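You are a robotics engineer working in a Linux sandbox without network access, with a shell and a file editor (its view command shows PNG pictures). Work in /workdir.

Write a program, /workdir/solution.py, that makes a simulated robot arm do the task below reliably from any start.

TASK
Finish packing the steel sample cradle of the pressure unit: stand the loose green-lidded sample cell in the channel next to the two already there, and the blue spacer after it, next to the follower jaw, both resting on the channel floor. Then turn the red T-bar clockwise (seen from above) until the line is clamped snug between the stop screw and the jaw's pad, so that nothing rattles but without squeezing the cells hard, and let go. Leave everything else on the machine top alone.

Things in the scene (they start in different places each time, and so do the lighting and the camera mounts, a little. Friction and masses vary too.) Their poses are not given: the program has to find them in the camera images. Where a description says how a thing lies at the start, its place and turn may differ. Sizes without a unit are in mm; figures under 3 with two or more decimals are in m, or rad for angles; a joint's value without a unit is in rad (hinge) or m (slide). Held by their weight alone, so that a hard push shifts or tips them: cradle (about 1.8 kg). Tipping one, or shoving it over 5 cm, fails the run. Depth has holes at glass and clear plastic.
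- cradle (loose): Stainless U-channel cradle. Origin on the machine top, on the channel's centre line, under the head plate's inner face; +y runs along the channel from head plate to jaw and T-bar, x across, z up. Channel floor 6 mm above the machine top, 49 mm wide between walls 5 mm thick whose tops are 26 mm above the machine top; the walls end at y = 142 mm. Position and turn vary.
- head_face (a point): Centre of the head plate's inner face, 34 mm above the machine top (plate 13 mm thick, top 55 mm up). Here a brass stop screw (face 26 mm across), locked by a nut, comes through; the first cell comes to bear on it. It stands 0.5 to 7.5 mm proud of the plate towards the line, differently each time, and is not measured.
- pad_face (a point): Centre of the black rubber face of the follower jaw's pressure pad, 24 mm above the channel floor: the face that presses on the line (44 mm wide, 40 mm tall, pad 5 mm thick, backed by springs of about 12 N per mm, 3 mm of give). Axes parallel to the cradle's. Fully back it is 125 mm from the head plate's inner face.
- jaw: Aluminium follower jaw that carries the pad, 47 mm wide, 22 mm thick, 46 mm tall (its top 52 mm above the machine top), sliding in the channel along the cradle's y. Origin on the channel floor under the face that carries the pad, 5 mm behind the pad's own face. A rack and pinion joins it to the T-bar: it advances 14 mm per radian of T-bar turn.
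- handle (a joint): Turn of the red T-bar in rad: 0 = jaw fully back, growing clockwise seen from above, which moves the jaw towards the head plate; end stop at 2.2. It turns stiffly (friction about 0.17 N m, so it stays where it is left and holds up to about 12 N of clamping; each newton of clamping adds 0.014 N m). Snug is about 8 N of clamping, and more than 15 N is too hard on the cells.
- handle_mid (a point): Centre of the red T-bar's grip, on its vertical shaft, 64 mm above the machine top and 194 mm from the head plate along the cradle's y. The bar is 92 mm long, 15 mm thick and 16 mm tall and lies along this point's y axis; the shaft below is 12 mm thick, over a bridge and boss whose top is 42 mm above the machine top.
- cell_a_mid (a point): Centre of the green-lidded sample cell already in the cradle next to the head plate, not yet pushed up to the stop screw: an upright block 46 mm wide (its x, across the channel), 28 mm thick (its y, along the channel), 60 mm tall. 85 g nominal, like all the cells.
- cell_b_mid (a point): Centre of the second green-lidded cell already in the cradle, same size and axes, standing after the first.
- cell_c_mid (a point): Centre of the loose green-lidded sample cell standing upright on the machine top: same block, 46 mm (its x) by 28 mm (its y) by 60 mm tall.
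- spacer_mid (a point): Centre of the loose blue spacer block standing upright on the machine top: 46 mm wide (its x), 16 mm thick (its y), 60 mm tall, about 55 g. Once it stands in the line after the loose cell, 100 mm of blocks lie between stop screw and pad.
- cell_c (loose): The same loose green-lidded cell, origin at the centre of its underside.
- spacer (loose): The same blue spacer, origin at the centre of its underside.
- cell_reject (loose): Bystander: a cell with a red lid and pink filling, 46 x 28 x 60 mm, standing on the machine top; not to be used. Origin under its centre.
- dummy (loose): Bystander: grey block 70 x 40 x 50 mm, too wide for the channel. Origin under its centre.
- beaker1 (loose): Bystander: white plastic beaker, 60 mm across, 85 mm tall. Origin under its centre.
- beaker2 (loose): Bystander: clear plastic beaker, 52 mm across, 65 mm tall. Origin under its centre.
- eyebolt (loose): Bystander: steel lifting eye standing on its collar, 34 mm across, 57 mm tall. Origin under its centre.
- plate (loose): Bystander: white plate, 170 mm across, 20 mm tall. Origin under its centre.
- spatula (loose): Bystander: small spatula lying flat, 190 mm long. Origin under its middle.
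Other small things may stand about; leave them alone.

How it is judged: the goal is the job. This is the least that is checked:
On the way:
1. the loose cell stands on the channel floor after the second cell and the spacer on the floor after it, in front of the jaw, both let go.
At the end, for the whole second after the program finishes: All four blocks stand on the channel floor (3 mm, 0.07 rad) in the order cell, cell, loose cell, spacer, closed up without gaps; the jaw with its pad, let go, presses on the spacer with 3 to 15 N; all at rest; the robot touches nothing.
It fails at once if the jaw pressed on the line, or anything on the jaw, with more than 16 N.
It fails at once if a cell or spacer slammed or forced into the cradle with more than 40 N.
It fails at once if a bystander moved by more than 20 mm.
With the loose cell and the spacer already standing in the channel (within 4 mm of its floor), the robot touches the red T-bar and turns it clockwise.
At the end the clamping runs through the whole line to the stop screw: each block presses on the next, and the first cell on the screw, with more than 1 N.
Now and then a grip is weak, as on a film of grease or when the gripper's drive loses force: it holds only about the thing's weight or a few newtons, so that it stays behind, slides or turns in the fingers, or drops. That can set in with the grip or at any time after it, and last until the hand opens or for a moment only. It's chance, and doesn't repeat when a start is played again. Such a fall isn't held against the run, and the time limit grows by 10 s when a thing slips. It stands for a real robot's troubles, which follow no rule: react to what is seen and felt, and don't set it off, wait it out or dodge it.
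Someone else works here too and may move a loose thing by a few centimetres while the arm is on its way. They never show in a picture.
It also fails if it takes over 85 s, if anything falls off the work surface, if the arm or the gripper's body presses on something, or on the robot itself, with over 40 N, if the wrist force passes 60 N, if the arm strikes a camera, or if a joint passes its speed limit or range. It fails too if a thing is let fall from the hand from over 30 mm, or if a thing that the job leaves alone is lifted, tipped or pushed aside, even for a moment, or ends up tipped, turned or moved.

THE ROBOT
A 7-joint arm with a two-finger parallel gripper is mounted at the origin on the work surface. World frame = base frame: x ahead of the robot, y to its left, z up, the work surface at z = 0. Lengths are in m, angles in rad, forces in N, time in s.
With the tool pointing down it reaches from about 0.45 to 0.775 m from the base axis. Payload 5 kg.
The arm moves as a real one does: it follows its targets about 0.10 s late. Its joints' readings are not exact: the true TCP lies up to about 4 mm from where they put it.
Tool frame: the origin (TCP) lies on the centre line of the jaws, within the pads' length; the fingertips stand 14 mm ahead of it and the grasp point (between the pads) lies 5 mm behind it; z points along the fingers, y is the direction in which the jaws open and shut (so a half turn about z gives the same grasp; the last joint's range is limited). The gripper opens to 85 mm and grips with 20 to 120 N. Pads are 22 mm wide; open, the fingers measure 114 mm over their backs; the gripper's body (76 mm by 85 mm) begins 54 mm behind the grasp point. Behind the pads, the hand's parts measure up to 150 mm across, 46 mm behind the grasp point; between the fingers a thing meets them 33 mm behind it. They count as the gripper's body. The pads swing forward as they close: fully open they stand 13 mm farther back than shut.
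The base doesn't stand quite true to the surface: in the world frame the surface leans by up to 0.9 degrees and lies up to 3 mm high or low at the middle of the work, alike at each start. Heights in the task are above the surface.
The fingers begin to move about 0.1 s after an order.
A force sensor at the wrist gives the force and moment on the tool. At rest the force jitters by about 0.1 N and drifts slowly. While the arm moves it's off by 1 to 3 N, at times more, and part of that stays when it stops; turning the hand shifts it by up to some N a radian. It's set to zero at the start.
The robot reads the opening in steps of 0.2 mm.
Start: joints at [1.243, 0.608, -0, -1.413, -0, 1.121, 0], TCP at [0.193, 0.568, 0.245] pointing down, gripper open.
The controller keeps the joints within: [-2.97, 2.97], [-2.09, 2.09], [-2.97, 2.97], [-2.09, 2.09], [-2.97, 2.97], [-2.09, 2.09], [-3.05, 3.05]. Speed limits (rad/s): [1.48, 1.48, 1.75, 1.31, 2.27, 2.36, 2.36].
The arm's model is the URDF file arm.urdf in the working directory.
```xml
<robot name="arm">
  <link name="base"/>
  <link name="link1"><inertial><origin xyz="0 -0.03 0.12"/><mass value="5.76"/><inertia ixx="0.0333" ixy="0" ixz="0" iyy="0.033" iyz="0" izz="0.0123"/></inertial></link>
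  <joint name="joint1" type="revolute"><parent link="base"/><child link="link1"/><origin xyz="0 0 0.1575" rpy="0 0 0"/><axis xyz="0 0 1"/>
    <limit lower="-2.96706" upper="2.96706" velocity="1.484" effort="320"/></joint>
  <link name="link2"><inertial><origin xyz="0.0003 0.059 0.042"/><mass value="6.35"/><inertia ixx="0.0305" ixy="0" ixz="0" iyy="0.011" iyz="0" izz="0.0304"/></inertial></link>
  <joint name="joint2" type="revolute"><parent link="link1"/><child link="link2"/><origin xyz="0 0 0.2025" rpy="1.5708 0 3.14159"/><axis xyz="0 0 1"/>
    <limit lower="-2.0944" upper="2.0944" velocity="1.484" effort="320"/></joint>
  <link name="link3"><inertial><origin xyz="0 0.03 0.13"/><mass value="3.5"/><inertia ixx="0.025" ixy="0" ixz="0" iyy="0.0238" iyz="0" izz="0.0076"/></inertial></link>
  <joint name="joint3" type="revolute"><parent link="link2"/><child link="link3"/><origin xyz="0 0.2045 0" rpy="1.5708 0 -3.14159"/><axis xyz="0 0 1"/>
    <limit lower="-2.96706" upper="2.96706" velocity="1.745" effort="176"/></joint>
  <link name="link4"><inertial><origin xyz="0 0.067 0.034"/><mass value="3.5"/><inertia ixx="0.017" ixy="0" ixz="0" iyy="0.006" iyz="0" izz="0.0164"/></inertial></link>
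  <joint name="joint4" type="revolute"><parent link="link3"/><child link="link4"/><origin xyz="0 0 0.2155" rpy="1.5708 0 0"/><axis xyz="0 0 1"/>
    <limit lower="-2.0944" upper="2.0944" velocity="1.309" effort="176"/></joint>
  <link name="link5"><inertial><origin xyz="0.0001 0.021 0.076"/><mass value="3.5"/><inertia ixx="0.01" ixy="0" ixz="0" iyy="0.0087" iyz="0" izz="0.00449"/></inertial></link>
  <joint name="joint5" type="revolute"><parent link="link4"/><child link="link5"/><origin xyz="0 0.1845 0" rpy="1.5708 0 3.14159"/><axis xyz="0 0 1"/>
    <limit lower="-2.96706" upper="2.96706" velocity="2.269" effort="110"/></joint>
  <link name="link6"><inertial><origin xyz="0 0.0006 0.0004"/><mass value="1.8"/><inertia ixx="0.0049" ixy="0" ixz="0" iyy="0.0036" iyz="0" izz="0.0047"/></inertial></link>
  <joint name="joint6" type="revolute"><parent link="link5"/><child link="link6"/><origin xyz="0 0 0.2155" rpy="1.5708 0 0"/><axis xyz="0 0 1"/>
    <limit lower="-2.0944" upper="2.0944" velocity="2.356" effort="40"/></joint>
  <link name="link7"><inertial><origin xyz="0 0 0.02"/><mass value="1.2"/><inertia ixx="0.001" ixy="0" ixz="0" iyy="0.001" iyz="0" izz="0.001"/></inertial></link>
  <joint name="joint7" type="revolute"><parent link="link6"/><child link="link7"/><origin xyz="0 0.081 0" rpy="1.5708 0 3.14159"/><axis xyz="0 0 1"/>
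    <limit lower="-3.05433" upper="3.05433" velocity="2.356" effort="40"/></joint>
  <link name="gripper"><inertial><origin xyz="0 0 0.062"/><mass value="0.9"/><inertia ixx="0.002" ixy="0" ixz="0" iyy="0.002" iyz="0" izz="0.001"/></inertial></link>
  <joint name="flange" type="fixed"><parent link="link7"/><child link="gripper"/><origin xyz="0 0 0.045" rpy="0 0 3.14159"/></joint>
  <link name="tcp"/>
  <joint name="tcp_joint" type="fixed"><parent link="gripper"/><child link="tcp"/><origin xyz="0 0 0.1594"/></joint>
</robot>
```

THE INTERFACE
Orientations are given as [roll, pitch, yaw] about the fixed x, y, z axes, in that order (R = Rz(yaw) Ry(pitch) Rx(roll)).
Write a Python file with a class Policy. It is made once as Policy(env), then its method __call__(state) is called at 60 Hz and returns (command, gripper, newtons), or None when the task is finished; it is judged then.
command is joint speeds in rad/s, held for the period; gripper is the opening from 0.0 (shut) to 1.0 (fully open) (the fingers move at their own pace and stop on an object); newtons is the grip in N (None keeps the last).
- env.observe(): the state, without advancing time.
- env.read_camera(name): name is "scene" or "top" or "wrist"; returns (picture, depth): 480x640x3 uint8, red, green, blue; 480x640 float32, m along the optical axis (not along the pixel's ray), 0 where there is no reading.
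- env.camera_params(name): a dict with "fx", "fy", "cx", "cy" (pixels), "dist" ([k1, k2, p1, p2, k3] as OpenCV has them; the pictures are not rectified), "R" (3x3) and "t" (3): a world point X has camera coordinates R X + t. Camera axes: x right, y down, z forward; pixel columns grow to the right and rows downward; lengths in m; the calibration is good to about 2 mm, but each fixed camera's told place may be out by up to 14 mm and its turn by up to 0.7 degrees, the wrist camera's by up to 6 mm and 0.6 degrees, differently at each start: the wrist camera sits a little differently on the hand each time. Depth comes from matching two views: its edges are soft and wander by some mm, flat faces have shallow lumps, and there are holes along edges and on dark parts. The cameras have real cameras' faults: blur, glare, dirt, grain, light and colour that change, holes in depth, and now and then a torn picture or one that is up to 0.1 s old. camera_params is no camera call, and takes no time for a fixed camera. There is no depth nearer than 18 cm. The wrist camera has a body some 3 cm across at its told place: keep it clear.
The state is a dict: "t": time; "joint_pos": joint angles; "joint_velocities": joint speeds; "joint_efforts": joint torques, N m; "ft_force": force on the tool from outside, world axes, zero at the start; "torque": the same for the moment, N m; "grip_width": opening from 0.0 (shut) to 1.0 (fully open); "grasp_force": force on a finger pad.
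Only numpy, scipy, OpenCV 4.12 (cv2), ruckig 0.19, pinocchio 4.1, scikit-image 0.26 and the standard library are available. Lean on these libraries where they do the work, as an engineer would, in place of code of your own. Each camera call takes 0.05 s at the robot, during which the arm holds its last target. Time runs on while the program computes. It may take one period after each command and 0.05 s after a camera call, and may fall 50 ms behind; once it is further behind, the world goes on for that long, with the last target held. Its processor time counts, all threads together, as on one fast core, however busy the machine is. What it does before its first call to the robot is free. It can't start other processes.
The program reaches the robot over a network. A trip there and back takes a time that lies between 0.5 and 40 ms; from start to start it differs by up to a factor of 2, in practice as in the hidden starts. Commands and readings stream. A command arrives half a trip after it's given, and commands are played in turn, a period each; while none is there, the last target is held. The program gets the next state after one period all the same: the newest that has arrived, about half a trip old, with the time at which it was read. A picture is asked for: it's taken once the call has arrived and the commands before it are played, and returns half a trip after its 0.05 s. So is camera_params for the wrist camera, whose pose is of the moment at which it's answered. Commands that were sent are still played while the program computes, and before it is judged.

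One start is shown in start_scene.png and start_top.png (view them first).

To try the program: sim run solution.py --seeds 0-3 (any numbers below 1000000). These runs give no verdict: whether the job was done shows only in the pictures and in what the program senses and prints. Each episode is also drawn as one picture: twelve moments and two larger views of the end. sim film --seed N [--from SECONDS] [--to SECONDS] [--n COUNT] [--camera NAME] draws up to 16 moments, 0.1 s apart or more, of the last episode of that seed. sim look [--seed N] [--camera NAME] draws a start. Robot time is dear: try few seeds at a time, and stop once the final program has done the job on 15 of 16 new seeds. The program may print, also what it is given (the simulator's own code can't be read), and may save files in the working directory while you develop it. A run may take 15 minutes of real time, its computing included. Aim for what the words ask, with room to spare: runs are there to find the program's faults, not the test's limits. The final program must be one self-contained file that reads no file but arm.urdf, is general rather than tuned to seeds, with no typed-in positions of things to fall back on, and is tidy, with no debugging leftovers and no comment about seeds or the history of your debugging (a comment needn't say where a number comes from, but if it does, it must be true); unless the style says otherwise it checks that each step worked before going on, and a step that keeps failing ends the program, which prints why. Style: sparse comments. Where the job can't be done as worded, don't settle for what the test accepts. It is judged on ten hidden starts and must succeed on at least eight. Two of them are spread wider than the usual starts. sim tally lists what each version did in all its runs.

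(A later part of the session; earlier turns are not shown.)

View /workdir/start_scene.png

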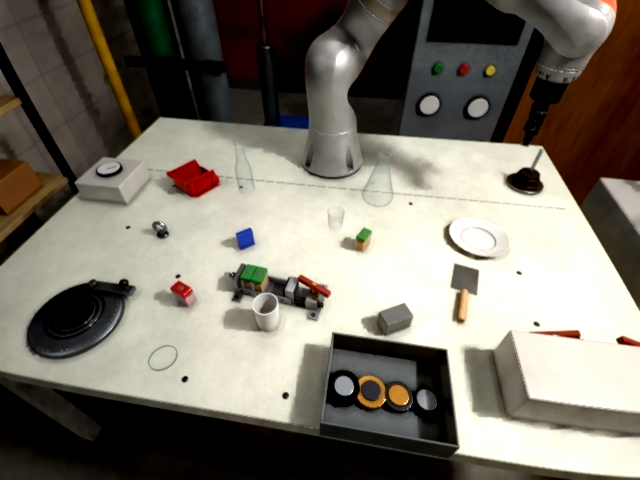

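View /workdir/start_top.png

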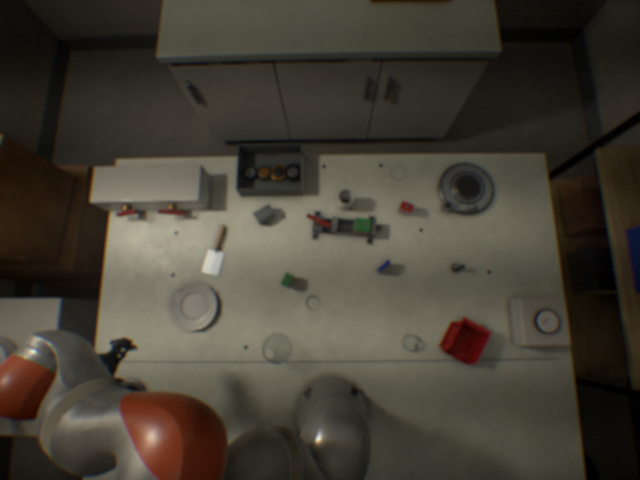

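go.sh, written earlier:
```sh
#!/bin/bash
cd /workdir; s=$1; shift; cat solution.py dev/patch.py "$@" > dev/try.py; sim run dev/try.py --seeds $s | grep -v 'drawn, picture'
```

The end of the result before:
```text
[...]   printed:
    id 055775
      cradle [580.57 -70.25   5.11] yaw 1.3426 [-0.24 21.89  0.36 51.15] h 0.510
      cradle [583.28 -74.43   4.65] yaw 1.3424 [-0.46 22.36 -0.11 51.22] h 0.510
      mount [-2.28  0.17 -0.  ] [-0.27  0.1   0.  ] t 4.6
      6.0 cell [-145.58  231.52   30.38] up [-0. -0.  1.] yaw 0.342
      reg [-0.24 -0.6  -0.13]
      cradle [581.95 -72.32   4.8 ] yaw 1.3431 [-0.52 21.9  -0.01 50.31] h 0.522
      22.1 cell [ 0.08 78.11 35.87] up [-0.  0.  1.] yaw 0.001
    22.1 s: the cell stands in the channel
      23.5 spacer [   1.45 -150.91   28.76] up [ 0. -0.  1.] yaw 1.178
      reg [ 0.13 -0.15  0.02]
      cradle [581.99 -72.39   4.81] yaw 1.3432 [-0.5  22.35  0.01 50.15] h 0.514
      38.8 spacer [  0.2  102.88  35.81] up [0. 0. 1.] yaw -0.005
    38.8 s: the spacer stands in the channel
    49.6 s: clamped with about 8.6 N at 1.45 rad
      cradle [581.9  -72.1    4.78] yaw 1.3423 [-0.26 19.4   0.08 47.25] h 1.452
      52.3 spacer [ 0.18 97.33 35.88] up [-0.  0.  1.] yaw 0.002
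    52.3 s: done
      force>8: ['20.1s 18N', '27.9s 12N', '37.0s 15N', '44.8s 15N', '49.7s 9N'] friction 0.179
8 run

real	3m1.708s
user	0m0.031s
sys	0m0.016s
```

```bash
cd /workdir; PYTHONPATH=dev python3 - <<'E'
from ed import *
rep('''            felt = self.wrench(2) - zero
            if limit and norm(felt[:3]) > limit:
                here = self.tool
''','''            felt = self.wrench(1) - zero
            if limit and norm(felt[:3]) > limit:
                here = pose(*(-0.08 * speed * shift / length)) @ self.tool
''')
rep("CREEP = 0.012","CREEP = 0.008")
rep('''        drop += slide

        zero = self.wrench(6)
''','''        drop += slide
        fastest = 0.014 if slide or self.weak_grip else 0.06

        # A light grip lets the block slide rather than be forced in.
        self.newtons = 20.0
        zero = self.wrench(6)
''')
rep("0.018 if slide or self.weak_grip else 0.06)","fastest)")
rep("(JAW_Z - 0.004, 0.018), (WALL_Z + 0.005, 0.04),\n                              (WALL_Z - 0.003, CREEP)","(JAW_Z - 0.004, 0.016), (WALL_Z + 0.004, 0.04),\n                              (WALL_Z - 0.002, CREEP)")
rep('''            yield from self.line(cradle.tool(y, FLOOR_Z + 0.005 + drop, x), CREEP, 4, zero)
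        yield from self.line(self.target @ pose(z=0.011), 0.008, 2.5)
''','''        felt = yield from self.line(cradle.tool(y, FLOOR_Z + 0.0015 + drop, x), CREEP, 4, zero)
        if felt is None or felt[2] < 3:
            yield from self.line(self.target @ pose(z=0.007), CREEP / 2, 2.5)
''')
rep("@ tool, 0.015, 3)","@ tool, 0.012, 3)")
rep("self.travel(pose(z=0.025) @ tool)","self.travel(pose(z=0.02) @ tool)")
save()
E
cat > dev/drop.py <<'E'
_Q=Policy
class Policy(_Q):
    dropped=False
    def insert(s,block,held):
        want=SPACER if int(s.id)%2 else CELL;n=0
        for c in super().insert(block,held):
            if block is want and not s.dropped and s.tool[2,3]>.16:
                n+=1
                if n>14+int(s.id)%40:s.dropped=True;s.opening=.06;k=0;print('  INJECT drop %.1f'%s.state['t'],s.tool[:3,3])
            elif n and s.dropped:
                k+=1
                if k==14:s.opening=0.
            yield c
    def choose_grasp(s,b,T,v):
        r=super().choose_grasp(b,T,v)
        if not r[3]:print('  %.1f regrasp'%s.state['t'],r[0][:3,2],r[0][:3,3],r[1:])
        return r
    def free_place(s,h):
        r=super().free_place(h);print('  %.1f free place'%s.state['t'],r[:3,3]);return r
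E
python3 dev/m.py 099213,14.2,31.8 059697,13.8; time dev/go.sh 5-10 dev/drop.py | grep -v '  cradle\|mount'
```

View /workdir/pics/a.png

```text
seed 5: ran (38.18 s)
  peaks (forces smoothed over 0.04 s; joint_speed as a share of its limit): {'wrist_N': 4.93, 'joint_speed': 0.8}
  printed:
    id 099213
      6.3 cell [-271.88  356.75   31.03] up [-0. -0.  1.] yaw -1.328
      reg [ 0. -0. -0.]
      22.9 cell [ 0.32 78.32 36.14] up [ 0. -0.  1.] yaw -0.004
    22.9 s: the cell stands in the channel
      24.5 spacer [ -47.27 -283.21   28.01] up [ 0. -0.  1.] yaw 0.735
      INJECT drop 30.7 [ 0.55 -0.33  0.17]
    32.7 s, packing the spacer: the spacer fell from the hand
      35.3 spacer [ -70.89 -112.12    6.74] up [-0.84  0.55  0.  ] yaw 0.991
    35.3 s, packing the spacer: there is no room to grip the spacer
      36.0 spacer [ -70.82 -112.13    6.74] up [-0.83  0.56  0.  ] yaw 0.978
    36.0 s, packing the spacer: there is no room to grip the spacer
      36.3 spacer [ -70.81 -112.06    6.73] up [-0.83  0.56  0.  ] yaw 0.978
    36.3 s, packing the spacer: there is no room to grip the spacer
      36.7 spacer [ -70.72 -112.04    6.78] up [-0.83  0.56  0.  ] yaw 0.973
    36.7 s, packing the spacer: there is no room to grip the spacer
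    Stopped: packing the spacer failed 5 times, last because there is no room to grip the spacer
      force>8: [] friction 0.000
seed 6: ran (19.02 s)
  peaks (forces smoothed over 0.04 s; joint_speed as a share of its limit): {'wrist_N': 5.79, 'joint_speed': 0.8}
  printed:
    id 081994
      6.2 cell [-258.09  266.81   30.74] up [-0. -0.  1.] yaw -0.362
      INJECT drop 13.4 [0.58 0.15 0.18]
    15.1 s, packing the cell: the cell fell from the hand
      16.4 cell [-4.71 77.09 42.17] up [-0.85 -0.02  0.53] yaw 0.011
    16.4 s, packing the cell: there is no room to grip the cell
      16.8 cell [-5.05 76.65 42.01] up [-0.84 -0.01  0.54] yaw 0.042
    16.8 s, packing the cell: there is no room to grip the cell
      17.2 cell [-4.6  77.57 42.01] up [-0.85 -0.03  0.53] yaw 0.030
    17.2 s, packing the cell: there is no room to grip the cell
      17.5 cell [-4.75 77.13 41.99] up [-0.84 -0.02  0.54] yaw 0.016
    17.5 s, packing the cell: there is no room to grip the cell
    Stopped: packing the cell failed 5 times, last because there is no room to grip the cell
      force>8: [] friction 0.000
seed 7: ran (94.49 s, 0.05 s of it while the program computed)
  peaks (forces smoothed over 0.04 s; joint_speed as a share of its limit): {'wrist_N': 8.06, 'joint_speed': 0.8}
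  printed:
    id 059697
      6.1 cell [ -44.54 -175.46   28.62] up [ 0. -0.  1.] yaw -0.836
      reg [0. 0. 0.]
      22.8 cell [ 0.87 78.77 36.05] up [ 0. -0.  1.] yaw -0.006
    22.8 s: the cell stands in the channel
      24.3 spacer [-130.09  343.78   31.02] up [-0. -0.  1.] yaw -0.130
      INJECT drop 30.8 [0.59 0.22 0.18]
    32.5 s, packing the spacer: the spacer fell from the hand
      33.7 spacer [-105.86  173.76   15.62] up [0. 0. 1.] yaw 0.268
      33.7 regrasp [-0.01  0.01 -1.  ] [0.56 0.09 0.05] (0.016, 0.036000000000000004, False)
      39.2 free place [0.56 0.22 0.03]
      46.1 spacer [-118.9   307.33   23.55] up [0.87 0.5  0.  ] yaw 0.473
      46.1 regrasp [-0.35 -0.12 -0.93] [0.58 0.23 0.03] (0.016, 0.036000000000000004, np.False_)
      51.5 free place [0.5  0.06 0.03]
      60.9 spacer [-154.63  135.48   29.52] up [ 0. -0.  1.] yaw -1.566
      reg [ 0.07  0.13 -0.02]
      78.6 spacer [  0.52 103.06  35.81] up [0. 0. 1.] yaw 0.018
    78.6 s: the spacer stands in the channel
      force>8: ['28.8s 10N', '51.4s 12N', '65.5s 14N'] friction 0.000
      force>8: ['28.8s 10N', '51.4s 12N', '65.5s 14N', '84.7s 14N'] friction 0.174
    90.3 s: clamped with about 8.4 N at 1.55 rad
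      force>8: ['28.8s 10N', '51.4s 12N', '65.5s 14N', '84.7s 14N', '90.4s 9N'] friction 0.174
      93.0 spacer [ 0.58 95.94 35.85] up [-0. -0.  1.] yaw -0.001
    93.0 s: done
      force>8: ['28.8s 10N', '51.4s 12N', '65.5s 14N', '84.7s 14N', '90.4s 9N'] friction 0.174
seed 8: ran (81.3 s)
  peaks (forces smoothed over 0.04 s; joint_speed as a share of its limit): {'wrist_N': 12.75, 'joint_speed': 0.8}; upsets: ['cell_c was moved 16 mm at 5.5 s']
  printed:
    id 102627
      6.2 cell [ -89.78 -125.97   29.54] up [ 0. -0.  1.] yaw -0.615
      reg [ 0.31 -0.27  0.25]
      22.6 cell [ 0.84 78.76 36.04] up [-0. -0.  1.] yaw -0.010
    22.6 s: the cell stands in the channel
      24.3 spacer [ -8.47 441.87  30.73] up [-0.  0.  1.] yaw -0.961
      INJECT drop 30.9 [0.41 0.22 0.18]
    32.8 s, packing the spacer: the spacer fell from the hand
      34.1 spacer [ 19.81 271.71   7.89] up [1.   0.05 0.  ] yaw -1.521
      34.1 regrasp [-0.68 -0.17 -0.71] [0.43 0.15 0.02] (0.046, 0.066, np.False_)
      39.6 free place [0.56 0.04 0.03]
      48.5 spacer [132.77 137.86  30.4 ] up [0. 0. 1.] yaw 0.011
      reg [ 0.17 -0.38  0.18]
      65.3 spacer [  0.22 104.19  35.97] up [-0. -0.  1.] yaw 0.004
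    65.3 s: the spacer stands in the channel
    77.2 s: clamped with about 8.3 N at 1.65 rad
      79.8 spacer [ 0.27 93.75 36.05] up [ 0. -0.  1.] yaw 0.000
    79.8 s: done
      force>8: ['20.5s 17N', '28.8s 15N', '39.5s 8N', '45.3s 9N', '52.8s 10N', '63.4s 14N', '71.3s 23N', '77.3s 11N'] friction 0.175
seed 9: ran (37.58 s, 0.05 s of it while the program computed)
  peaks (forces smoothed over 0.04 s; joint_speed as a share of its limit): {'wrist_N': 6.6, 'joint_speed': 0.8}; upsets: ['cell_c was moved 22 mm at 5.7 s']
  printed:
    id 034419
      6.5 cell [-44.26 478.63  30.97] up [-0.  0.  1.] yaw 1.380
      reg [-0.35  0.02  0.1 ]
      23.2 cell [-0.12 78.17 35.95] up [ 0. -0.  1.] yaw -0.002
    23.2 s: the cell stands in the channel
      24.6 spacer [-108.75 -164.22   29.21] up [ 0. -0.  1.] yaw -1.345
      INJECT drop 31.0 [ 0.52 -0.32  0.18]
    32.8 s, packing the spacer: the spacer fell from the hand
      34.1 spacer [76.43 28.85 10.59] up [-0.09 -1.    0.01] yaw -0.091
    34.1 s, packing the spacer: there is no room to grip the spacer
      35.2 spacer [76.99 28.75 10.84] up [-0.09 -1.    0.01] yaw -0.090
    35.2 s, packing the spacer: there is no room to grip the spacer
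      35.7 spacer [77.03 28.83 10.8 ] up [-0.09 -1.    0.01] yaw -0.087
    35.7 s, packing the spacer: there is no room to grip the spacer
      36.1 spacer [77.13 28.85 10.79] up [-0.09 -1.    0.01] yaw -0.094
    36.1 s, packing the spacer: there is no room to grip the spacer
    Stopped: packing the spacer failed 5 times, last because there is no room to grip the spacer
      force>8: ['21.2s 9N', '29.1s 10N'] friction 0.000
seed 10: ran (25.83 s)
  peaks (forces smoothed over 0.04 s; joint_speed as a share of its limit): {'wrist_N': 4.17, 'joint_speed': 0.8}
  printed:
    id 089586
      6.0 cell [ -29.27 -190.69   28.6 ] up [ 0. -0.  1.] yaw 1.337
      INJECT drop 12.9 [ 0.54 -0.15  0.18]
    15.0 s, packing the cell: the cell fell from the hand
    19.4 s, packing the cell: the machine top is not in the picture
      22.5 cell [ 80.84 -75.88  13.94] up [ 1.  -0.1 -0. ] yaw 1.475
    22.5 s, packing the cell: there is no room to grip the cell
      23.8 cell [ 79.78 -76.75  13.42] up [ 1.  -0.1 -0. ] yaw 1.472
    23.8 s, packing the cell: there is no room to grip the cell
      24.3 cell [ 79.72 -76.65  13.39] up [ 0.99 -0.1  -0.  ] yaw 1.469
    24.3 s, packing the cell: there is no room to grip the cell
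    Stopped: packing the cell failed 5 times, last because there is no room to grip the cell
      force>8: ['20.0s 8N'] friction 0.000
6 run

real	2m26.358s
user	0m0.035s
sys	0m0.011s
```

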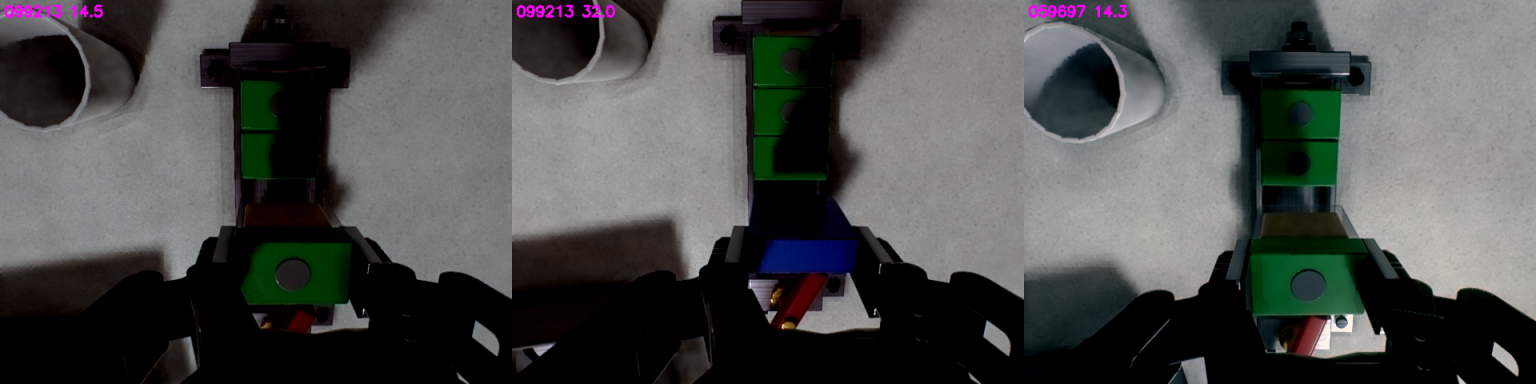

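```bash
cd /workdir; python3 dev/m.py 099213,35.3 081994,16.4 059697,33.7 034419,35.2 089586,23.8,19; cat > dev/t5.py <<'E'
import sys;sys.path[:0]=['dev','.']
from solution import *
from show import load
np.set_printoptions(precision=2,suppress=True,linewidth=220)
A=Arm()
for i,t,b in [('099213',35.3,SPACER),('034419',35.2,SPACER),('089586',23.8,CELL)]:
    v=min(load(i)[1],key=lambda v:abs(v[0]-t));v=View(v[1],np.float32(v[2]/2e4),*v[3:])
    T=[T for T in (measure_block(v,b,p) for p in v.blobs(b.colour,200)) if T is not None][0];ob=v.obstacles(b,T);print(i,T[:3,3],T[:3,2])
    for F in [np.eye(4)]+[DOWN]*(b is SPACER):
      for pitch,side in product((.8,-.8,1,-1,1.2,-1.2,1.57,-1.57),(0,np.pi)):
        tool=T@F@pose(z=.01)@spin(side+np.pi/2)@DOWN@pose(turn=(0,pitch,0));tool[2,3]=.021
        if tool[2,2]>0:continue
        print('  ',F[2,2],pitch,A.reaches(tool),A.solve(tool),A.solve(raised(tool)),in_the_way(tool,.056,ob,.003))
E
python3 dev/t5.py; sim film --seed 10 --from 13 --to 22 --n 8
```

View /workdir/pics/a.png

```text
099213 [ 0.54 -0.19  0.  ] [-0.74  0.67  0.01]
   1.0 0.8 False None None False
   1.0 -0.8 False None None False
   1.0 1 False [-0.18  0.82  0.   -2.02 -2.14  0.34 -0.48] [-0.18  0.46  0.   -2.04 -1.08  0.32 -1.6 ] False
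   1.0 -1 False [-0.18  0.82  0.   -2.02 -2.14  0.34  2.66] [-0.18  0.46  0.   -2.04 -1.08  0.32  1.55] False
   1.0 1.2 False None [-0.24  0.48  0.   -1.9  -0.38  0.47 -2.33] False
   1.0 -1.2 False None [-0.24  0.48  0.   -1.9  -0.38  0.47  0.81] False
   1.0 1.57 True [-0.33  0.88  0.   -1.62  0.01  0.65 -2.74] [-0.33  0.62  0.   -1.6   0.    0.93 -2.73] False
   1.0 -1.57 True [-0.33  0.88  0.   -1.62  0.01  0.65  0.41] [-0.33  0.62  0.   -1.6   0.    0.93  0.41] False
   -1.0 0.8 True [-0.44  1.44  0.   -0.62  0.22  1.83  0.27] [-0.44  1.2   0.   -0.71  0.23  1.98  0.31] True
   -1.0 -0.8 True [-0.44  1.44  0.   -0.62  0.22  1.83 -2.87] [-0.44  1.2   0.   -0.71  0.23  1.98 -2.84] True
   -1.0 1 True [-0.42  1.26  0.   -0.93  0.17  1.52  0.26] [-0.42  1.03  0.   -0.96  0.17  1.71  0.29] False
   -1.0 -1 True [-0.42  1.26  0.   -0.93  0.17  1.52 -2.89] [-0.42  1.03  0.   -0.96  0.17  1.71 -2.85] False
   -1.0 1.2 True [-0.4   1.11  0.   -1.18  0.13  1.22  0.27] [-0.4   0.88  0.   -1.17  0.12  1.45  0.3 ] False
   -1.0 -1.2 True [-0.4   1.11  0.   -1.18  0.13  1.22 -2.87] [-0.4   0.88  0.   -1.17  0.12  1.45 -2.84] False
   -1.0 1.57 True [-0.34  0.91  0.   -1.55  0.01  0.69  0.39] [-0.34  0.66  0.   -1.53  0.01  0.96  0.39] False
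   -1.0 -1.57 True [-0.34  0.91  0.   -1.55  0.01  0.69 -2.75] [-0.34  0.66  0.   -1.53  0.01  0.96 -2.75] False
034419 [ 0.64 -0.16  0.01] [ 0.1  -0.99  0.  ]
   1.0 0.8 True [-0.49  1.47  0.   -0.57  0.57  1.66  0.92] [-0.49  1.22  0.   -0.66  0.58  1.78  1.  ] True
   1.0 -0.8 True [-0.49  1.47  0.   -0.57  0.57  1.66 -2.23] [-0.49  1.22  0.   -0.66  0.58  1.78 -2.14] True
   1.0 1 True [-0.43  1.33  0.   -0.76  0.43  1.46  0.93] [-0.43  1.11  0.   -0.79  0.43  1.63  1.01] True
   1.0 -1 True [-0.43  1.33  0.   -0.76  0.43  1.46 -2.21] [-0.43  1.11  0.   -0.79  0.43  1.63 -2.13] True
   1.0 1.2 True [-0.37  1.23  0.   -0.91  0.29  1.29  1.  ] [-0.37  1.02  0.   -0.91  0.28  1.49  1.06] True
   1.0 -1.2 True [-0.37  1.23  0.   -0.91  0.29  1.29 -2.14] [-0.37  1.02  0.   -0.91  0.28  1.49 -2.08] True
   1.0 1.57 True [-0.24  1.11  0.   -1.11 -0.04  1.03  1.26] [-0.24  0.9   0.   -1.09 -0.04  1.26  1.25] True
   1.0 -1.57 True [-0.24  1.11  0.   -1.11 -0.04  1.03 -1.89] [-0.24  0.9   0.   -1.09 -0.04  1.26 -1.9 ] True
   -1.0 0.8 True [ 0.08  1.16  0.   -1.27 -0.93  1.05 -1.01] [ 0.08  0.9   0.   -1.33 -0.86  1.18 -1.18] True
   -1.0 -0.8 True [ 0.08  1.16  0.   -1.27 -0.93  1.05  2.14] [ 0.08  0.9   0.   -1.33 -0.86  1.18  1.96] True
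   -1.0 1 True [ 0.01  1.1   0.   -1.27 -0.73  0.96 -1.2 ] [ 0.01  0.86  0.   -1.3  -0.65  1.14 -1.37] True
   -1.0 -1 True [ 0.01  1.1   0.   -1.27 -0.73  0.96  1.94] [ 0.01  0.86  0.   -1.3  -0.65  1.14  1.77] True
   -1.0 1.2 True [-0.06  1.08  0.   -1.25 -0.49  0.93 -1.44] [-0.06  0.85  0.   -1.25 -0.43  1.14 -1.56] True
   -1.0 -1.2 True [-0.06  1.08  0.   -1.25 -0.49  0.93  1.7 ] [-0.06  0.85  0.   -1.25 -0.43  1.14  1.58] True
   -1.0 1.57 True [-0.21  1.1   0.   -1.14 -0.04  1.01 -1.86] [-0.21  0.88  0.   -1.12 -0.04  1.25 -1.87] True
   -1.0 -1.57 True [-0.21  1.1   0.   -1.14 -0.04  1.01  1.28] [-0.21  0.88  0.   -1.12 -0.04  1.25  1.27] True
089586 [ 0.64 -0.13  0.01] [ 0.94 -0.33 -0.01]
   1.0 0.8 False None None True
   1.0 -0.8 False None None True
   1.0 1 False None None True
   1.0 -1 False None None True
   1.0 1.2 True [-0.23  1.32  0.   -0.71  0.04  1.49  0.1 ] [-0.23  1.12  0.   -0.7   0.04  1.69  0.11] True
   1.0 -1.2 False None None True
   1.0 1.57 True [-0.21  1.05  0.   -1.25  0.01  0.86  0.13] [-0.21  0.83  0.   -1.23  0.    1.1   0.13] True
   1.0 -1.57 False [-0.21  1.05  0.   -1.25  0.01  0.86 -3.02] [-0.21  0.83  0.   -1.23  0.    1.1  -3.01] True
picture: /workdir/pics/part_0_10.png
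```

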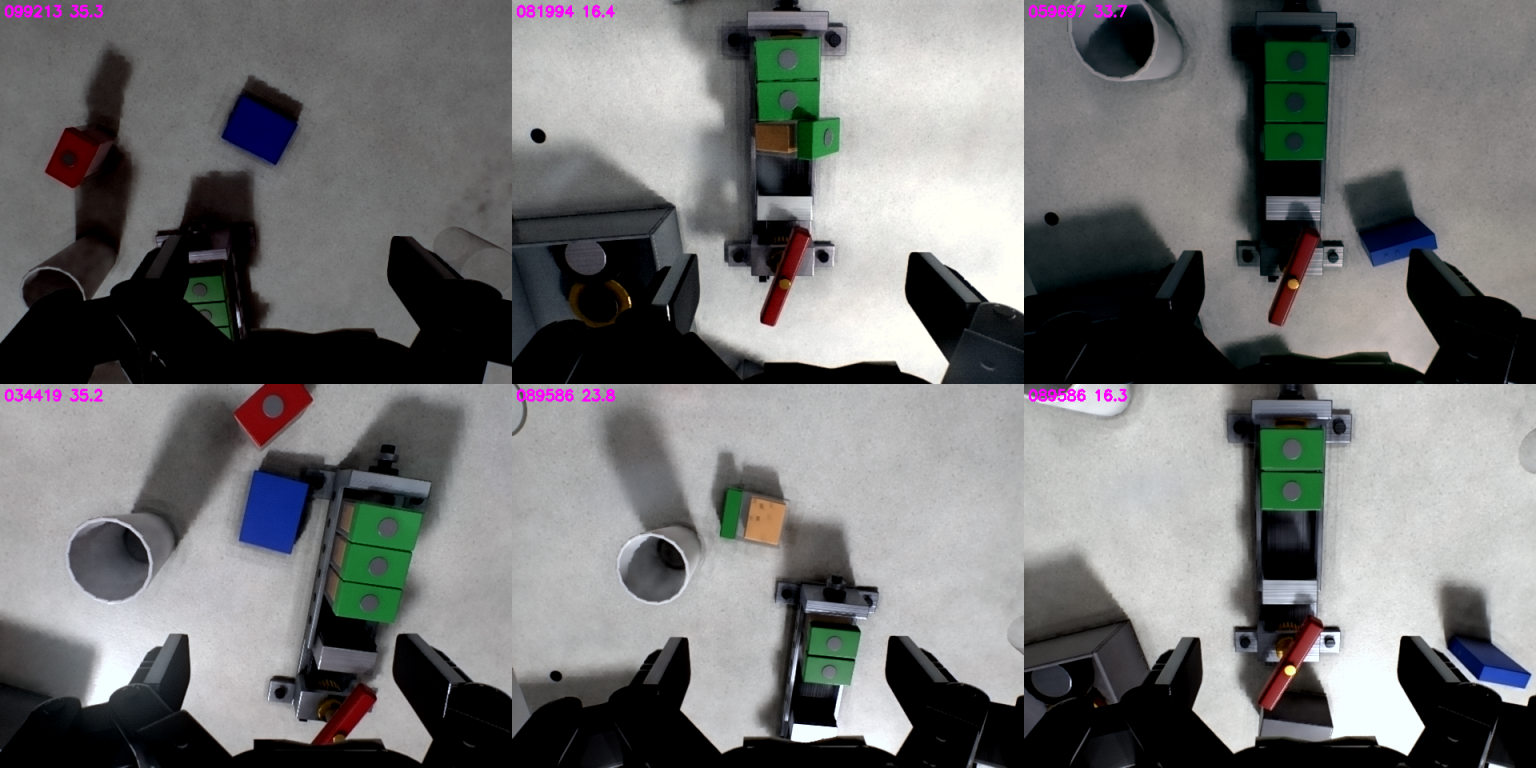

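```bash
cd /workdir; PYTHONPATH=dev python3 - <<'E'
from ed import *
rep('''    borders: tuple
''','''    borders: tuple

    @property
    def size(self):
        return np.array([WIDTH, self.thickness, HEIGHT])
''')
rep('''        size = np.array([WIDTH, block.thickness, HEIGHT])
        return points[(np.abs(apply(inv(T), points)) > size / 2''','''        return points[(np.abs(apply(inv(T), points)) > block.size / 2''')
rep("(WIDTH, block.thickness, HEIGHT)[up]","block.size[up]")
rep('''    return view.table @ T @ pose(z=(block.coloured_height - HEIGHT) / 2)
''','''    T = T @ pose(z=(block.coloured_height - HEIGHT) / 2)
    lowest = T[2, 3] - np.abs(T[2, :3]) @ block.size / 2
    return view.table @ T if lowest > -0.005 else None
''')
rep('''@dataclass
class Cradle:''','''@dataclass
class Grasp:
    tool: np.ndarray
    width: float
    block: np.ndarray
    # The block's pose over a spot on the machine top when it is put down from this grasp.
    rest: np.ndarray
    # Whether it can go straight into the channel.
    square: bool
    opening: float = STROKE


@dataclass
class Cradle:''')
rep('''    wrist = (z < -0.11) & (across < 0.09) & (along < 0.07)
    return np.count_nonzero(fingers | body | wrist) > 5''','''    camera = (z < -0.11) & (np.abs(x - 0.07) < 0.025) & (along < 0.035)
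    wrist = (z < -0.15) & (np.hypot(x, y) < 0.07)
    return np.count_nonzero(fingers | body | camera | wrist) > 5''')
rep('''        """World points of what stands on the machine top, less the block at T and the soft depth edges."""''','''        """World points of the machine top and what stands on it, less the block at T and soft depth edges."""''')
rep('''        points = apply(self.table, self.points[::2, ::2][keep])
''','''        ground = np.mgrid[-0.2:0.2:0.004, -0.2:0.2:0.004, :1].reshape(3, -1).T + (*T[:2, 3], -0.003)
        points = apply(self.table, np.vstack([self.points[::2, ::2][keep], ground]))
''')
rep("if 0.3 < norm(centre) < 0.88 and sides[0] < 0.1:","if 0.35 < norm(centre) < 0.85 and abs(heading(centre)) < 1.2 and sides[0] < 0.1:")
between("    def locate(self","    def seated(",'''    def look_for(self, block, place):
        x, y, _ = apply(inv(self.cradle.frame), np.r_[place, 0])
        if abs(x) < 0.035 and 0 < y < 0.15:
            view = yield from self.survey()
            T = self.next_in_line(view, block)
            if T is not None:
                return T, view
        else:
            yaw = heading(place) - np.clip(self.q[6], -1, 1)
            xy = place - 0.04 * spin(yaw)[:2, 0]
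            xy *= np.clip(norm(xy), 0.43, 0.77) / norm(xy)
            self.opening = STROKE
            yield from self.travel(pose(*xy, TRAVEL_Z) @ spin(yaw) @ DOWN @ self.vantage())
            view = yield from self.look()
        return self.block_in(view, block, place), view

    def locate(self, block):
        for place in self.likely_places(block):
            T, view = yield from self.look_for(block, place)
            if T is not None and norm(T[:2, 3] - place) > 0.08:
                T, view = yield from self.look_for(block, T[:2, 3])
            if T is not None:
                self.last_place = T[:3, 3]
                return T, view
            self.poor_views += 1
        raise Retry(f"the {block.name} is nowhere to be seen")

''')
between("            T, square = yield from self.pick(","    def approach(",'''            grasp = yield from self.pick(block, T, view)
            held = inv(self.tool) @ grasp.block
            try:
                if grasp.square:
                    yield from self.carrying(grasp, self.insert(block, held))
                else:
                    yield from self.carrying(grasp, self.put_down(self.free_place(grasp, held), held))
            except Retry:
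                if self.holds(grasp):
                    on_table = grasp.square and abs((inv(view.table) @ T)[2, 3] - HEIGHT / 2) < 0.003
                    yield from self.carrying(grasp, self.put_down(T if on_table else self.free_place(grasp, held), held))
                    yield from self.release()
                raise
            yield from self.release()
        raise Retry(f"the {block.name} still doesn't stand in the channel")

    def grasps(self, block, T, table):
        """Grasps from which the block can be stood upright, then those that can only move it as it lies."""
        up = table[:3, 2] @ T[:3, :3]
        ends = [np.eye(4), DOWN] if block is SPACER else [np.eye(4)]
        as_it_lies = lean(np.sign(up) * (np.abs(up) == np.abs(up).max()))
        ways = [*product((0, 0.8, -0.8, 1.0, -1.0, 1.15, -1.15), ends), (0, as_it_lies)]
        for (pitch, turn), across, deep in product(ways, (True, False), (True, False)):
            size = np.abs(block.size @ turn[:3, :3])
            square = up[2] > np.cos(0.03) and across and pitch == 0
            depth = (block.grip_depth if square else 0.02 if pitch else 0.008) if deep else -0.002
            options = []
            for side in (0, np.pi):
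                R = spin(side + across * np.pi / 2) @ DOWN @ pose(turn=(0, pitch, 0))
                tool = T @ turn @ pose(z=size[2] / 2 - depth) @ R @ pose(x=-block.grip_offset * square)
                tips = apply(inv(table) @ tool, np.array([(x, 0, FINGERTIP) for x in (-PAD_HALF_WIDTH, PAD_HALF_WIDTH)]))
                tool = pose(z=max(0.0, 0.003 - tips[:, 2].min())) @ tool
                if (tool[2, 2] < -np.cos(0.85 if pitch else 1.1) and self.arm.reaches(tool)
                        and self.arm.reaches(tool @ pose(z=-STAND_OFF))):
                    options.append(Grasp(tool, size[1 - across], T, pose(z=size[2] / 2) @ inv(turn), square))
            yield from sorted(options, key=lambda grasp: abs(self.arm.solve(grasp.tool)[6] - self.q[6]))

    def choose_grasp(self, block, T, views):
        obstacles = np.vstack([view.obstacles(block, T) for view in views])
        for grasp in self.grasps(block, T, views[-1].table):
            for spare, margin in ((0.02, 0.005), (0.012, 0.003), (0.007, 0.0015)):
                if not in_the_way(grasp.tool, grasp.width + spare, obstacles, margin):
                    grasp.opening = grasp.width + spare
                    return grasp
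        self.poor_views += 1
        raise Retry(f"there is no room to grip the {block.name}")

''')
between("    def pick(self","    def release(",'''    def pick(self, block, T, view):
        grasp = self.choose_grasp(block, T, [view])
        yield from self.travel(grasp.tool @ pose(z=-STAND_OFF))
        if grasp.square:
            closer = yield from self.look()
            T = remeasure(closer, block, T, closer.high_points)
            if T is None:
                raise Retry(f"the {block.name} has been moved")
            grasp = self.choose_grasp(block, T, [view, closer])
        above = grasp.tool @ pose(z=-STAND_OFF)
        if above[:3, 0] @ self.target[:3, 0] < 0.98:
            yield from self.travel(above)
        yield from self.fingers(grasp.opening)
        if not (yield from self.approach(grasp.tool, FINGERTIP + block.grip_depth if grasp.square else 0.028)):
            yield from self.line(above)
            raise Retry(f"the fingers met something on their way to the {block.name}")
        yield from self.fingers(0.0)
        if not self.holds(grasp) or self.weak_grip:
            yield from self.fingers(grasp.opening)
            yield from self.line(above)
            raise Retry(f"the grip on the {block.name} is poor")
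        return grasp

    def holds(self, grasp):
        return abs(self.width - grasp.width) < 0.004

    def carrying(self, grasp, motion):
        """Runs a motion, but brakes if the block leaves the hand."""
        for command in motion:
            yield command
            if not self.holds(grasp):
                self.opening = grasp.width + 0.012
                for share in np.linspace(1, 0, int((np.abs(command[0]) / A_MAX).max() / DT) + 2):
                    yield self.command(self.q + share * command[0] * DT)
                yield from self.release()
                raise Retry("it fell from the hand")
            self.last_place = self.tool[:3, 3]

''')
rep("put_down(T if on_table else self.free_place(grasp, held), held))","put_down(place, held))")
rep('''HEIGHT / 2) < 0.003
''','''HEIGHT / 2) < 0.003
                    place = grasp.block if on_table else self.free_place(grasp, held)
''')
rep("self.fingers(min(STROKE, self.width + 0.012))","self.fingers(min(STROKE, max(self.opening, self.width + 0.01)))")
rep('''        if self.width < WIDTH - 0.005:
            raise Retry(f"the {block.name} fell from the hand")
''','')
rep("(FLOOR_Z + 0.005, 0.018)","(FLOOR_Z + 0.005, 0.012)")
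rep("TRAVEL_Z = 0.175\n","TRAVEL_Z, STAND_OFF = 0.175, 0.07\n")
rep("cradle.handle) @ pose(z=-0.07))","cradle.handle) @ pose(z=-STAND_OFF))")
rep('''    def free_place(self, held):
        """A nearby upright pose for the held block on bare machine top, with room for the hand."""''','''    def free_place(self, grasp, held):
        """A nearby pose for the held block on bare machine top, with room for the hand."""''')
rep("((room > 0.085) &","((room > (0.11 if lying else 0.085)) &")
rep("        spots = ground","        lying = abs(grasp.rest[2, 2]) < 0.5\n        spots = ground")
between("            at = level @ pose(","        raise Failure(\"there is no free",'''            near = obstacles[norm(obstacles - spot, axis=1) < 0.3]
            options = []
            for angle in np.arange(12) * np.pi / 6:
                T = level @ pose(*apply(inv(level), spot)[:2]) @ spin(angle) @ grasp.rest
                tool = T @ inv(held)
                # A lying block is laid across the arm's reach, where the tilted hand can get at it.
                if lying and abs(T[:3, 2] @ spot) > 0.3 * norm(spot):
                    continue
                if (self.arm.reaches(tool) and self.arm.reaches(tool @ pose(z=-0.05))
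                        and not in_the_way(tool, STROKE, near, 0.015)):
                    options.append(T)
            if options:
                return min(options, key=lambda T: (np.abs(self.arm.solve(T @ inv(held)) - self.q) / V_MAX).max())
''')
rep('''        if self.width > 0.01:
            self.last_place = T[:3, 3]
''','')
rep("if newtons > 3.5:","if newtons > 3.5 or turned < 0.015:")
save()
p=open('dev/drop.py').read()
p=p.replace("if not r[3]:print('  %.1f regrasp'%s.state['t'],r[0][:3,2],r[0][:3,3],r[1:])","if not r.square:print('  %.1f regrasp'%s.state['t'],r.tool[:3,2],r.tool[:3,3],r.width,r.rest[2])")
p=p.replace("            elif n and s.dropped:\n                k+=1\n                if k==14:s.opening=0.\n","")
open('dev/drop.py','w').write(p)
E
time dev/go.sh 5-10 dev/drop.py | grep -v '  cradle\|mount\| reg '
```

```text
seed 5: stopped at 39.15 s: the program stopped with an error, or used up its computing time (39.15 s, 0.07 s of it while the program computed)
  peaks (forces smoothed over 0.04 s; joint_speed as a share of its limit): {'wrist_N': 5.5, 'joint_speed': 0.8}
  printed:
    Traceback (most recent call last):
      File "/workdir/dev/try.py", line 1089, in __call__
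        try:r=super().__call__(st)
              ~~~~~~~~~~~~~~~~^^^^
      File "/workdir/dev/try.py", line 593, in __call__
        return next(self.job, None)
      File "/workdir/dev/try.py", line 600, in run
        yield from self.attempt(f"packing the {block.name}", 5, self.pack, block)
      File "/workdir/dev/try.py", line 610, in attempt
        return (yield from step(*args))
                ^^^^^^^^^^^^^^^^^^^^^^
      File "/workdir/dev/try.py", line 749, in pack
        yield from self.carrying(grasp, self.put_down(self.free_place(grasp, held), held))
                                                      ~~~~~~~~~~~~~~~^^^^^^^^^^^^^
    TypeError: Policy.free_place() takes 2 positional arguments but 3 were given
    id 099213
      6.3 cell [-271.82  356.7    30.98] up [-0. -0.  1.] yaw -1.329
      23.3 cell [ 0.32 78.17 36.09] up [-0. -0.  1.] yaw -0.002
    23.3 s: the cell stands in the channel
      24.9 spacer [ -47.17 -283.29   28.11] up [ 0. -0.  1.] yaw 0.737
      INJECT drop 31.1 [ 0.55 -0.33  0.17]
    31.9 s, packing the spacer: it fell from the hand
      34.1 spacer [-15.01 -89.76   7.11] up [-0.53  0.85  0.  ] yaw 0.561
      34.1 regrasp [-0.22  0.5  -0.84] [ 0.6  -0.18  0.02] 0.046 [ 0.   -0.   -1.    0.03]
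      force>8: ['39.0s 17N'] friction 0.000
seed 6: ran (28.32 s, 0.07 s of it while the program computed)
  peaks (forces smoothed over 0.04 s; joint_speed as a share of its limit): {'wrist_N': 6.74, 'joint_speed': 0.8}
  printed:
    id 081994
      6.3 cell [-257.78  267.13   30.72] up [-0. -0.  1.] yaw -0.364
      INJECT drop 13.5 [0.58 0.15 0.18]
    14.2 s, packing the cell: it fell from the hand
      15.4 cell [ 1.95 82.01 41.21] up [0.89 0.01 0.45] yaw 0.021
      15.4 regrasp [-0.11  0.01 -0.99] [0.7  0.03 0.06] 0.028 [0.   0.   1.   0.03]
    19.7 s, packing the cell: the fingers met something on their way to the cell
      23.1 cell [ 0.95 80.04 41.22] up [0.9  0.04 0.43] yaw 0.038
    23.1 s, packing the cell: there is no room to grip the cell
    25.6 s, packing the cell: the cell is nowhere to be seen
      26.8 cell [ 0.75 80.4  41.35] up [0.91 0.03 0.42] yaw 0.039
    26.8 s, packing the cell: there is no room to grip the cell
    Stopped: packing the cell failed 5 times, last because there is no room to grip the cell
      force>8: ['11.2s 8N', '19.1s 9N'] friction 0.000
seed 7: stopped at 37.63 s: the program stopped with an error, or used up its computing time (37.63 s, 0.06 s of it while the program computed)
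  peaks (forces smoothed over 0.04 s; joint_speed as a share of its limit): {'wrist_N': 7.01, 'joint_speed': 0.8}
  printed:
    Traceback (most recent call last):
      File "/workdir/dev/try.py", line 1089, in __call__
        try:r=super().__call__(st)
              ~~~~~~~~~~~~~~~~^^^^
      File "/workdir/dev/try.py", line 593, in __call__
        return next(self.job, None)
      File "/workdir/dev/try.py", line 600, in run
        yield from self.attempt(f"packing the {block.name}", 5, self.pack, block)
      File "/workdir/dev/try.py", line 610, in attempt
        return (yield from step(*args))
                ^^^^^^^^^^^^^^^^^^^^^^
      File "/workdir/dev/try.py", line 749, in pack
        yield from self.carrying(grasp, self.put_down(self.free_place(grasp, held), held))
                                                      ~~~~~~~~~~~~~~~^^^^^^^^^^^^^
    TypeError: Policy.free_place() takes 2 positional arguments but 3 were given
    id 059697
      6.1 cell [ -44.51 -175.42   28.63] up [ 0. -0.  1.] yaw -0.833
      23.1 cell [ 0.87 78.46 36.04] up [ 0. -0.  1.] yaw -0.012
    23.1 s: the cell stands in the channel
      24.6 spacer [-130.02  343.76   31.12] up [-0. -0.  1.] yaw -0.129
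      INJECT drop 31.1 [0.59 0.22 0.18]
    31.9 s, packing the spacer: it fell from the hand
      33.2 spacer [-96.89 176.26  23.5 ] up [-0.99 -0.17 -0.  ] yaw 0.250
      33.2 regrasp [-0.01  0.01 -1.  ] [0.56 0.09 0.04] 0.06 [-1.    0.    0.    0.02]
      force>8: ['21.1s 8N', '29.2s 10N', '37.5s 18N'] friction 0.000
seed 8: stopped at 38.16 s: the program stopped with an error, or used up its computing time (38.16 s, 0.07 s of it while the program computed)
  peaks (forces smoothed over 0.04 s; joint_speed as a share of its limit): {'wrist_N': 10.78, 'joint_speed': 0.8}; upsets: ['cell_c was moved 16 mm at 5.6 s']
  printed:
    Traceback (most recent call last):
      File "/workdir/dev/try.py", line 1089, in __call__
        try:r=super().__call__(st)
              ~~~~~~~~~~~~~~~~^^^^
      File "/workdir/dev/try.py", line 593, in __call__
        return next(self.job, None)
      File "/workdir/dev/try.py", line 600, in run
        yield from self.attempt(f"packing the {block.name}", 5, self.pack, block)
      File "/workdir/dev/try.py", line 610, in attempt
        return (yield from step(*args))
                ^^^^^^^^^^^^^^^^^^^^^^
      File "/workdir/dev/try.py", line 749, in pack
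        yield from self.carrying(grasp, self.put_down(self.free_place(grasp, held), held))
                                                      ~~~~~~~~~~~~~~~^^^^^^^^^^^^^
    TypeError: Policy.free_place() takes 2 positional arguments but 3 were given
    id 102627
      6.2 cell [ -89.78 -125.93   29.58] up [ 0. -0.  1.] yaw -0.614
      22.0 cell [ 0.81 80.23 36.03] up [-0.  0.  1.] yaw -0.008
    22.0 s: the cell stands in the channel
      23.7 spacer [ -8.6  442.01  30.74] up [-0.  0.  1.] yaw -0.961
      INJECT drop 30.4 [0.41 0.22 0.18]
    31.3 s, packing the spacer: it fell from the hand
      32.6 spacer [ 80.79 277.38   8.57] up [0.98 0.17 0.  ] yaw -1.396
      32.6 regrasp [-0.65 -0.25 -0.72] [0.49 0.17 0.02] 0.046 [0.   0.   1.   0.03]
      force>8: ['20.0s 18N', '28.2s 15N', '38.0s 13N'] friction 0.000
seed 9: ran (39.52 s, 0.21 s of it while the program computed)
  peaks (forces smoothed over 0.04 s; joint_speed as a share of its limit): {'wrist_N': 6.54, 'joint_speed': 0.8}; upsets: ['cell_c was moved 22 mm at 5.7 s']
  printed:
    id 034419
      6.5 cell [-44.48 478.53  30.93] up [-0.  0.  1.] yaw 1.376
      23.6 cell [-0.25 78.22 35.9 ] up [ 0. -0.  1.] yaw -0.008
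    23.6 s: the cell stands in the channel
      25.0 spacer [-108.74 -164.18   28.96] up [ 0. -0.  1.] yaw -1.346
      INJECT drop 31.4 [ 0.52 -0.32  0.18]
    32.2 s, packing the spacer: it fell from the hand
      34.5 spacer [81.92 32.56  8.25] up [-0.26  0.97 -0.  ] yaw 0.263
    34.5 s, packing the spacer: there is no room to grip the spacer
      35.6 spacer [81.86 32.22  8.12] up [-0.26  0.97 -0.  ] yaw 0.263
    35.6 s, packing the spacer: there is no room to grip the spacer
      37.0 spacer [81.88 32.51  8.22] up [-0.26  0.97 -0.  ] yaw 0.261
    37.0 s, packing the spacer: there is no room to grip the spacer
      38.0 spacer [81.64 32.6   8.16] up [-0.26  0.97 -0.  ] yaw 0.262
    38.0 s, packing the spacer: there is no room to grip the spacer
    Stopped: packing the spacer failed 5 times, last because there is no room to grip the spacer
      force>8: ['21.6s 9N', '29.4s 10N'] friction 0.000
seed 10: stopped at 19.39 s: the program stopped with an error, or used up its computing time (19.39 s)
  peaks (forces smoothed over 0.04 s; joint_speed as a share of its limit): {'wrist_N': 5.71, 'joint_speed': 0.8}
  printed:
    Traceback (most recent call last):
      File "/workdir/dev/try.py", line 1089, in __call__
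        try:r=super().__call__(st)
              ~~~~~~~~~~~~~~~~^^^^
      File "/workdir/dev/try.py", line 593, in __call__
        return next(self.job, None)
      File "/workdir/dev/try.py", line 600, in run
        yield from self.attempt(f"packing the {block.name}", 5, self.pack, block)
      File "/workdir/dev/try.py", line 610, in attempt
        return (yield from step(*args))
                ^^^^^^^^^^^^^^^^^^^^^^
      File "/workdir/dev/try.py", line 749, in pack
        yield from self.carrying(grasp, self.put_down(self.free_place(grasp, held), held))
                                                      ~~~~~~~~~~~~~~~^^^^^^^^^^^^^
    TypeError: Policy.free_place() takes 2 positional arguments but 3 were given
    id 089586
      6.0 cell [ -29.27 -190.69   28.6 ] up [ 0. -0.  1.] yaw 1.337
      INJECT drop 12.9 [ 0.54 -0.15  0.18]
    13.7 s, packing the cell: it fell from the hand
      14.7 cell [ 79.47 -75.61  12.96] up [ 1.   -0.09 -0.  ] yaw 1.479
      14.7 regrasp [-0.01  0.01 -1.  ] [ 0.64 -0.13  0.02] 0.046 [0.   1.   0.   0.01]
      force>8: ['19.3s 28N'] friction 0.000
6 run

real	2m5.540s
user	0m0.039s
sys	0m0.011s
```

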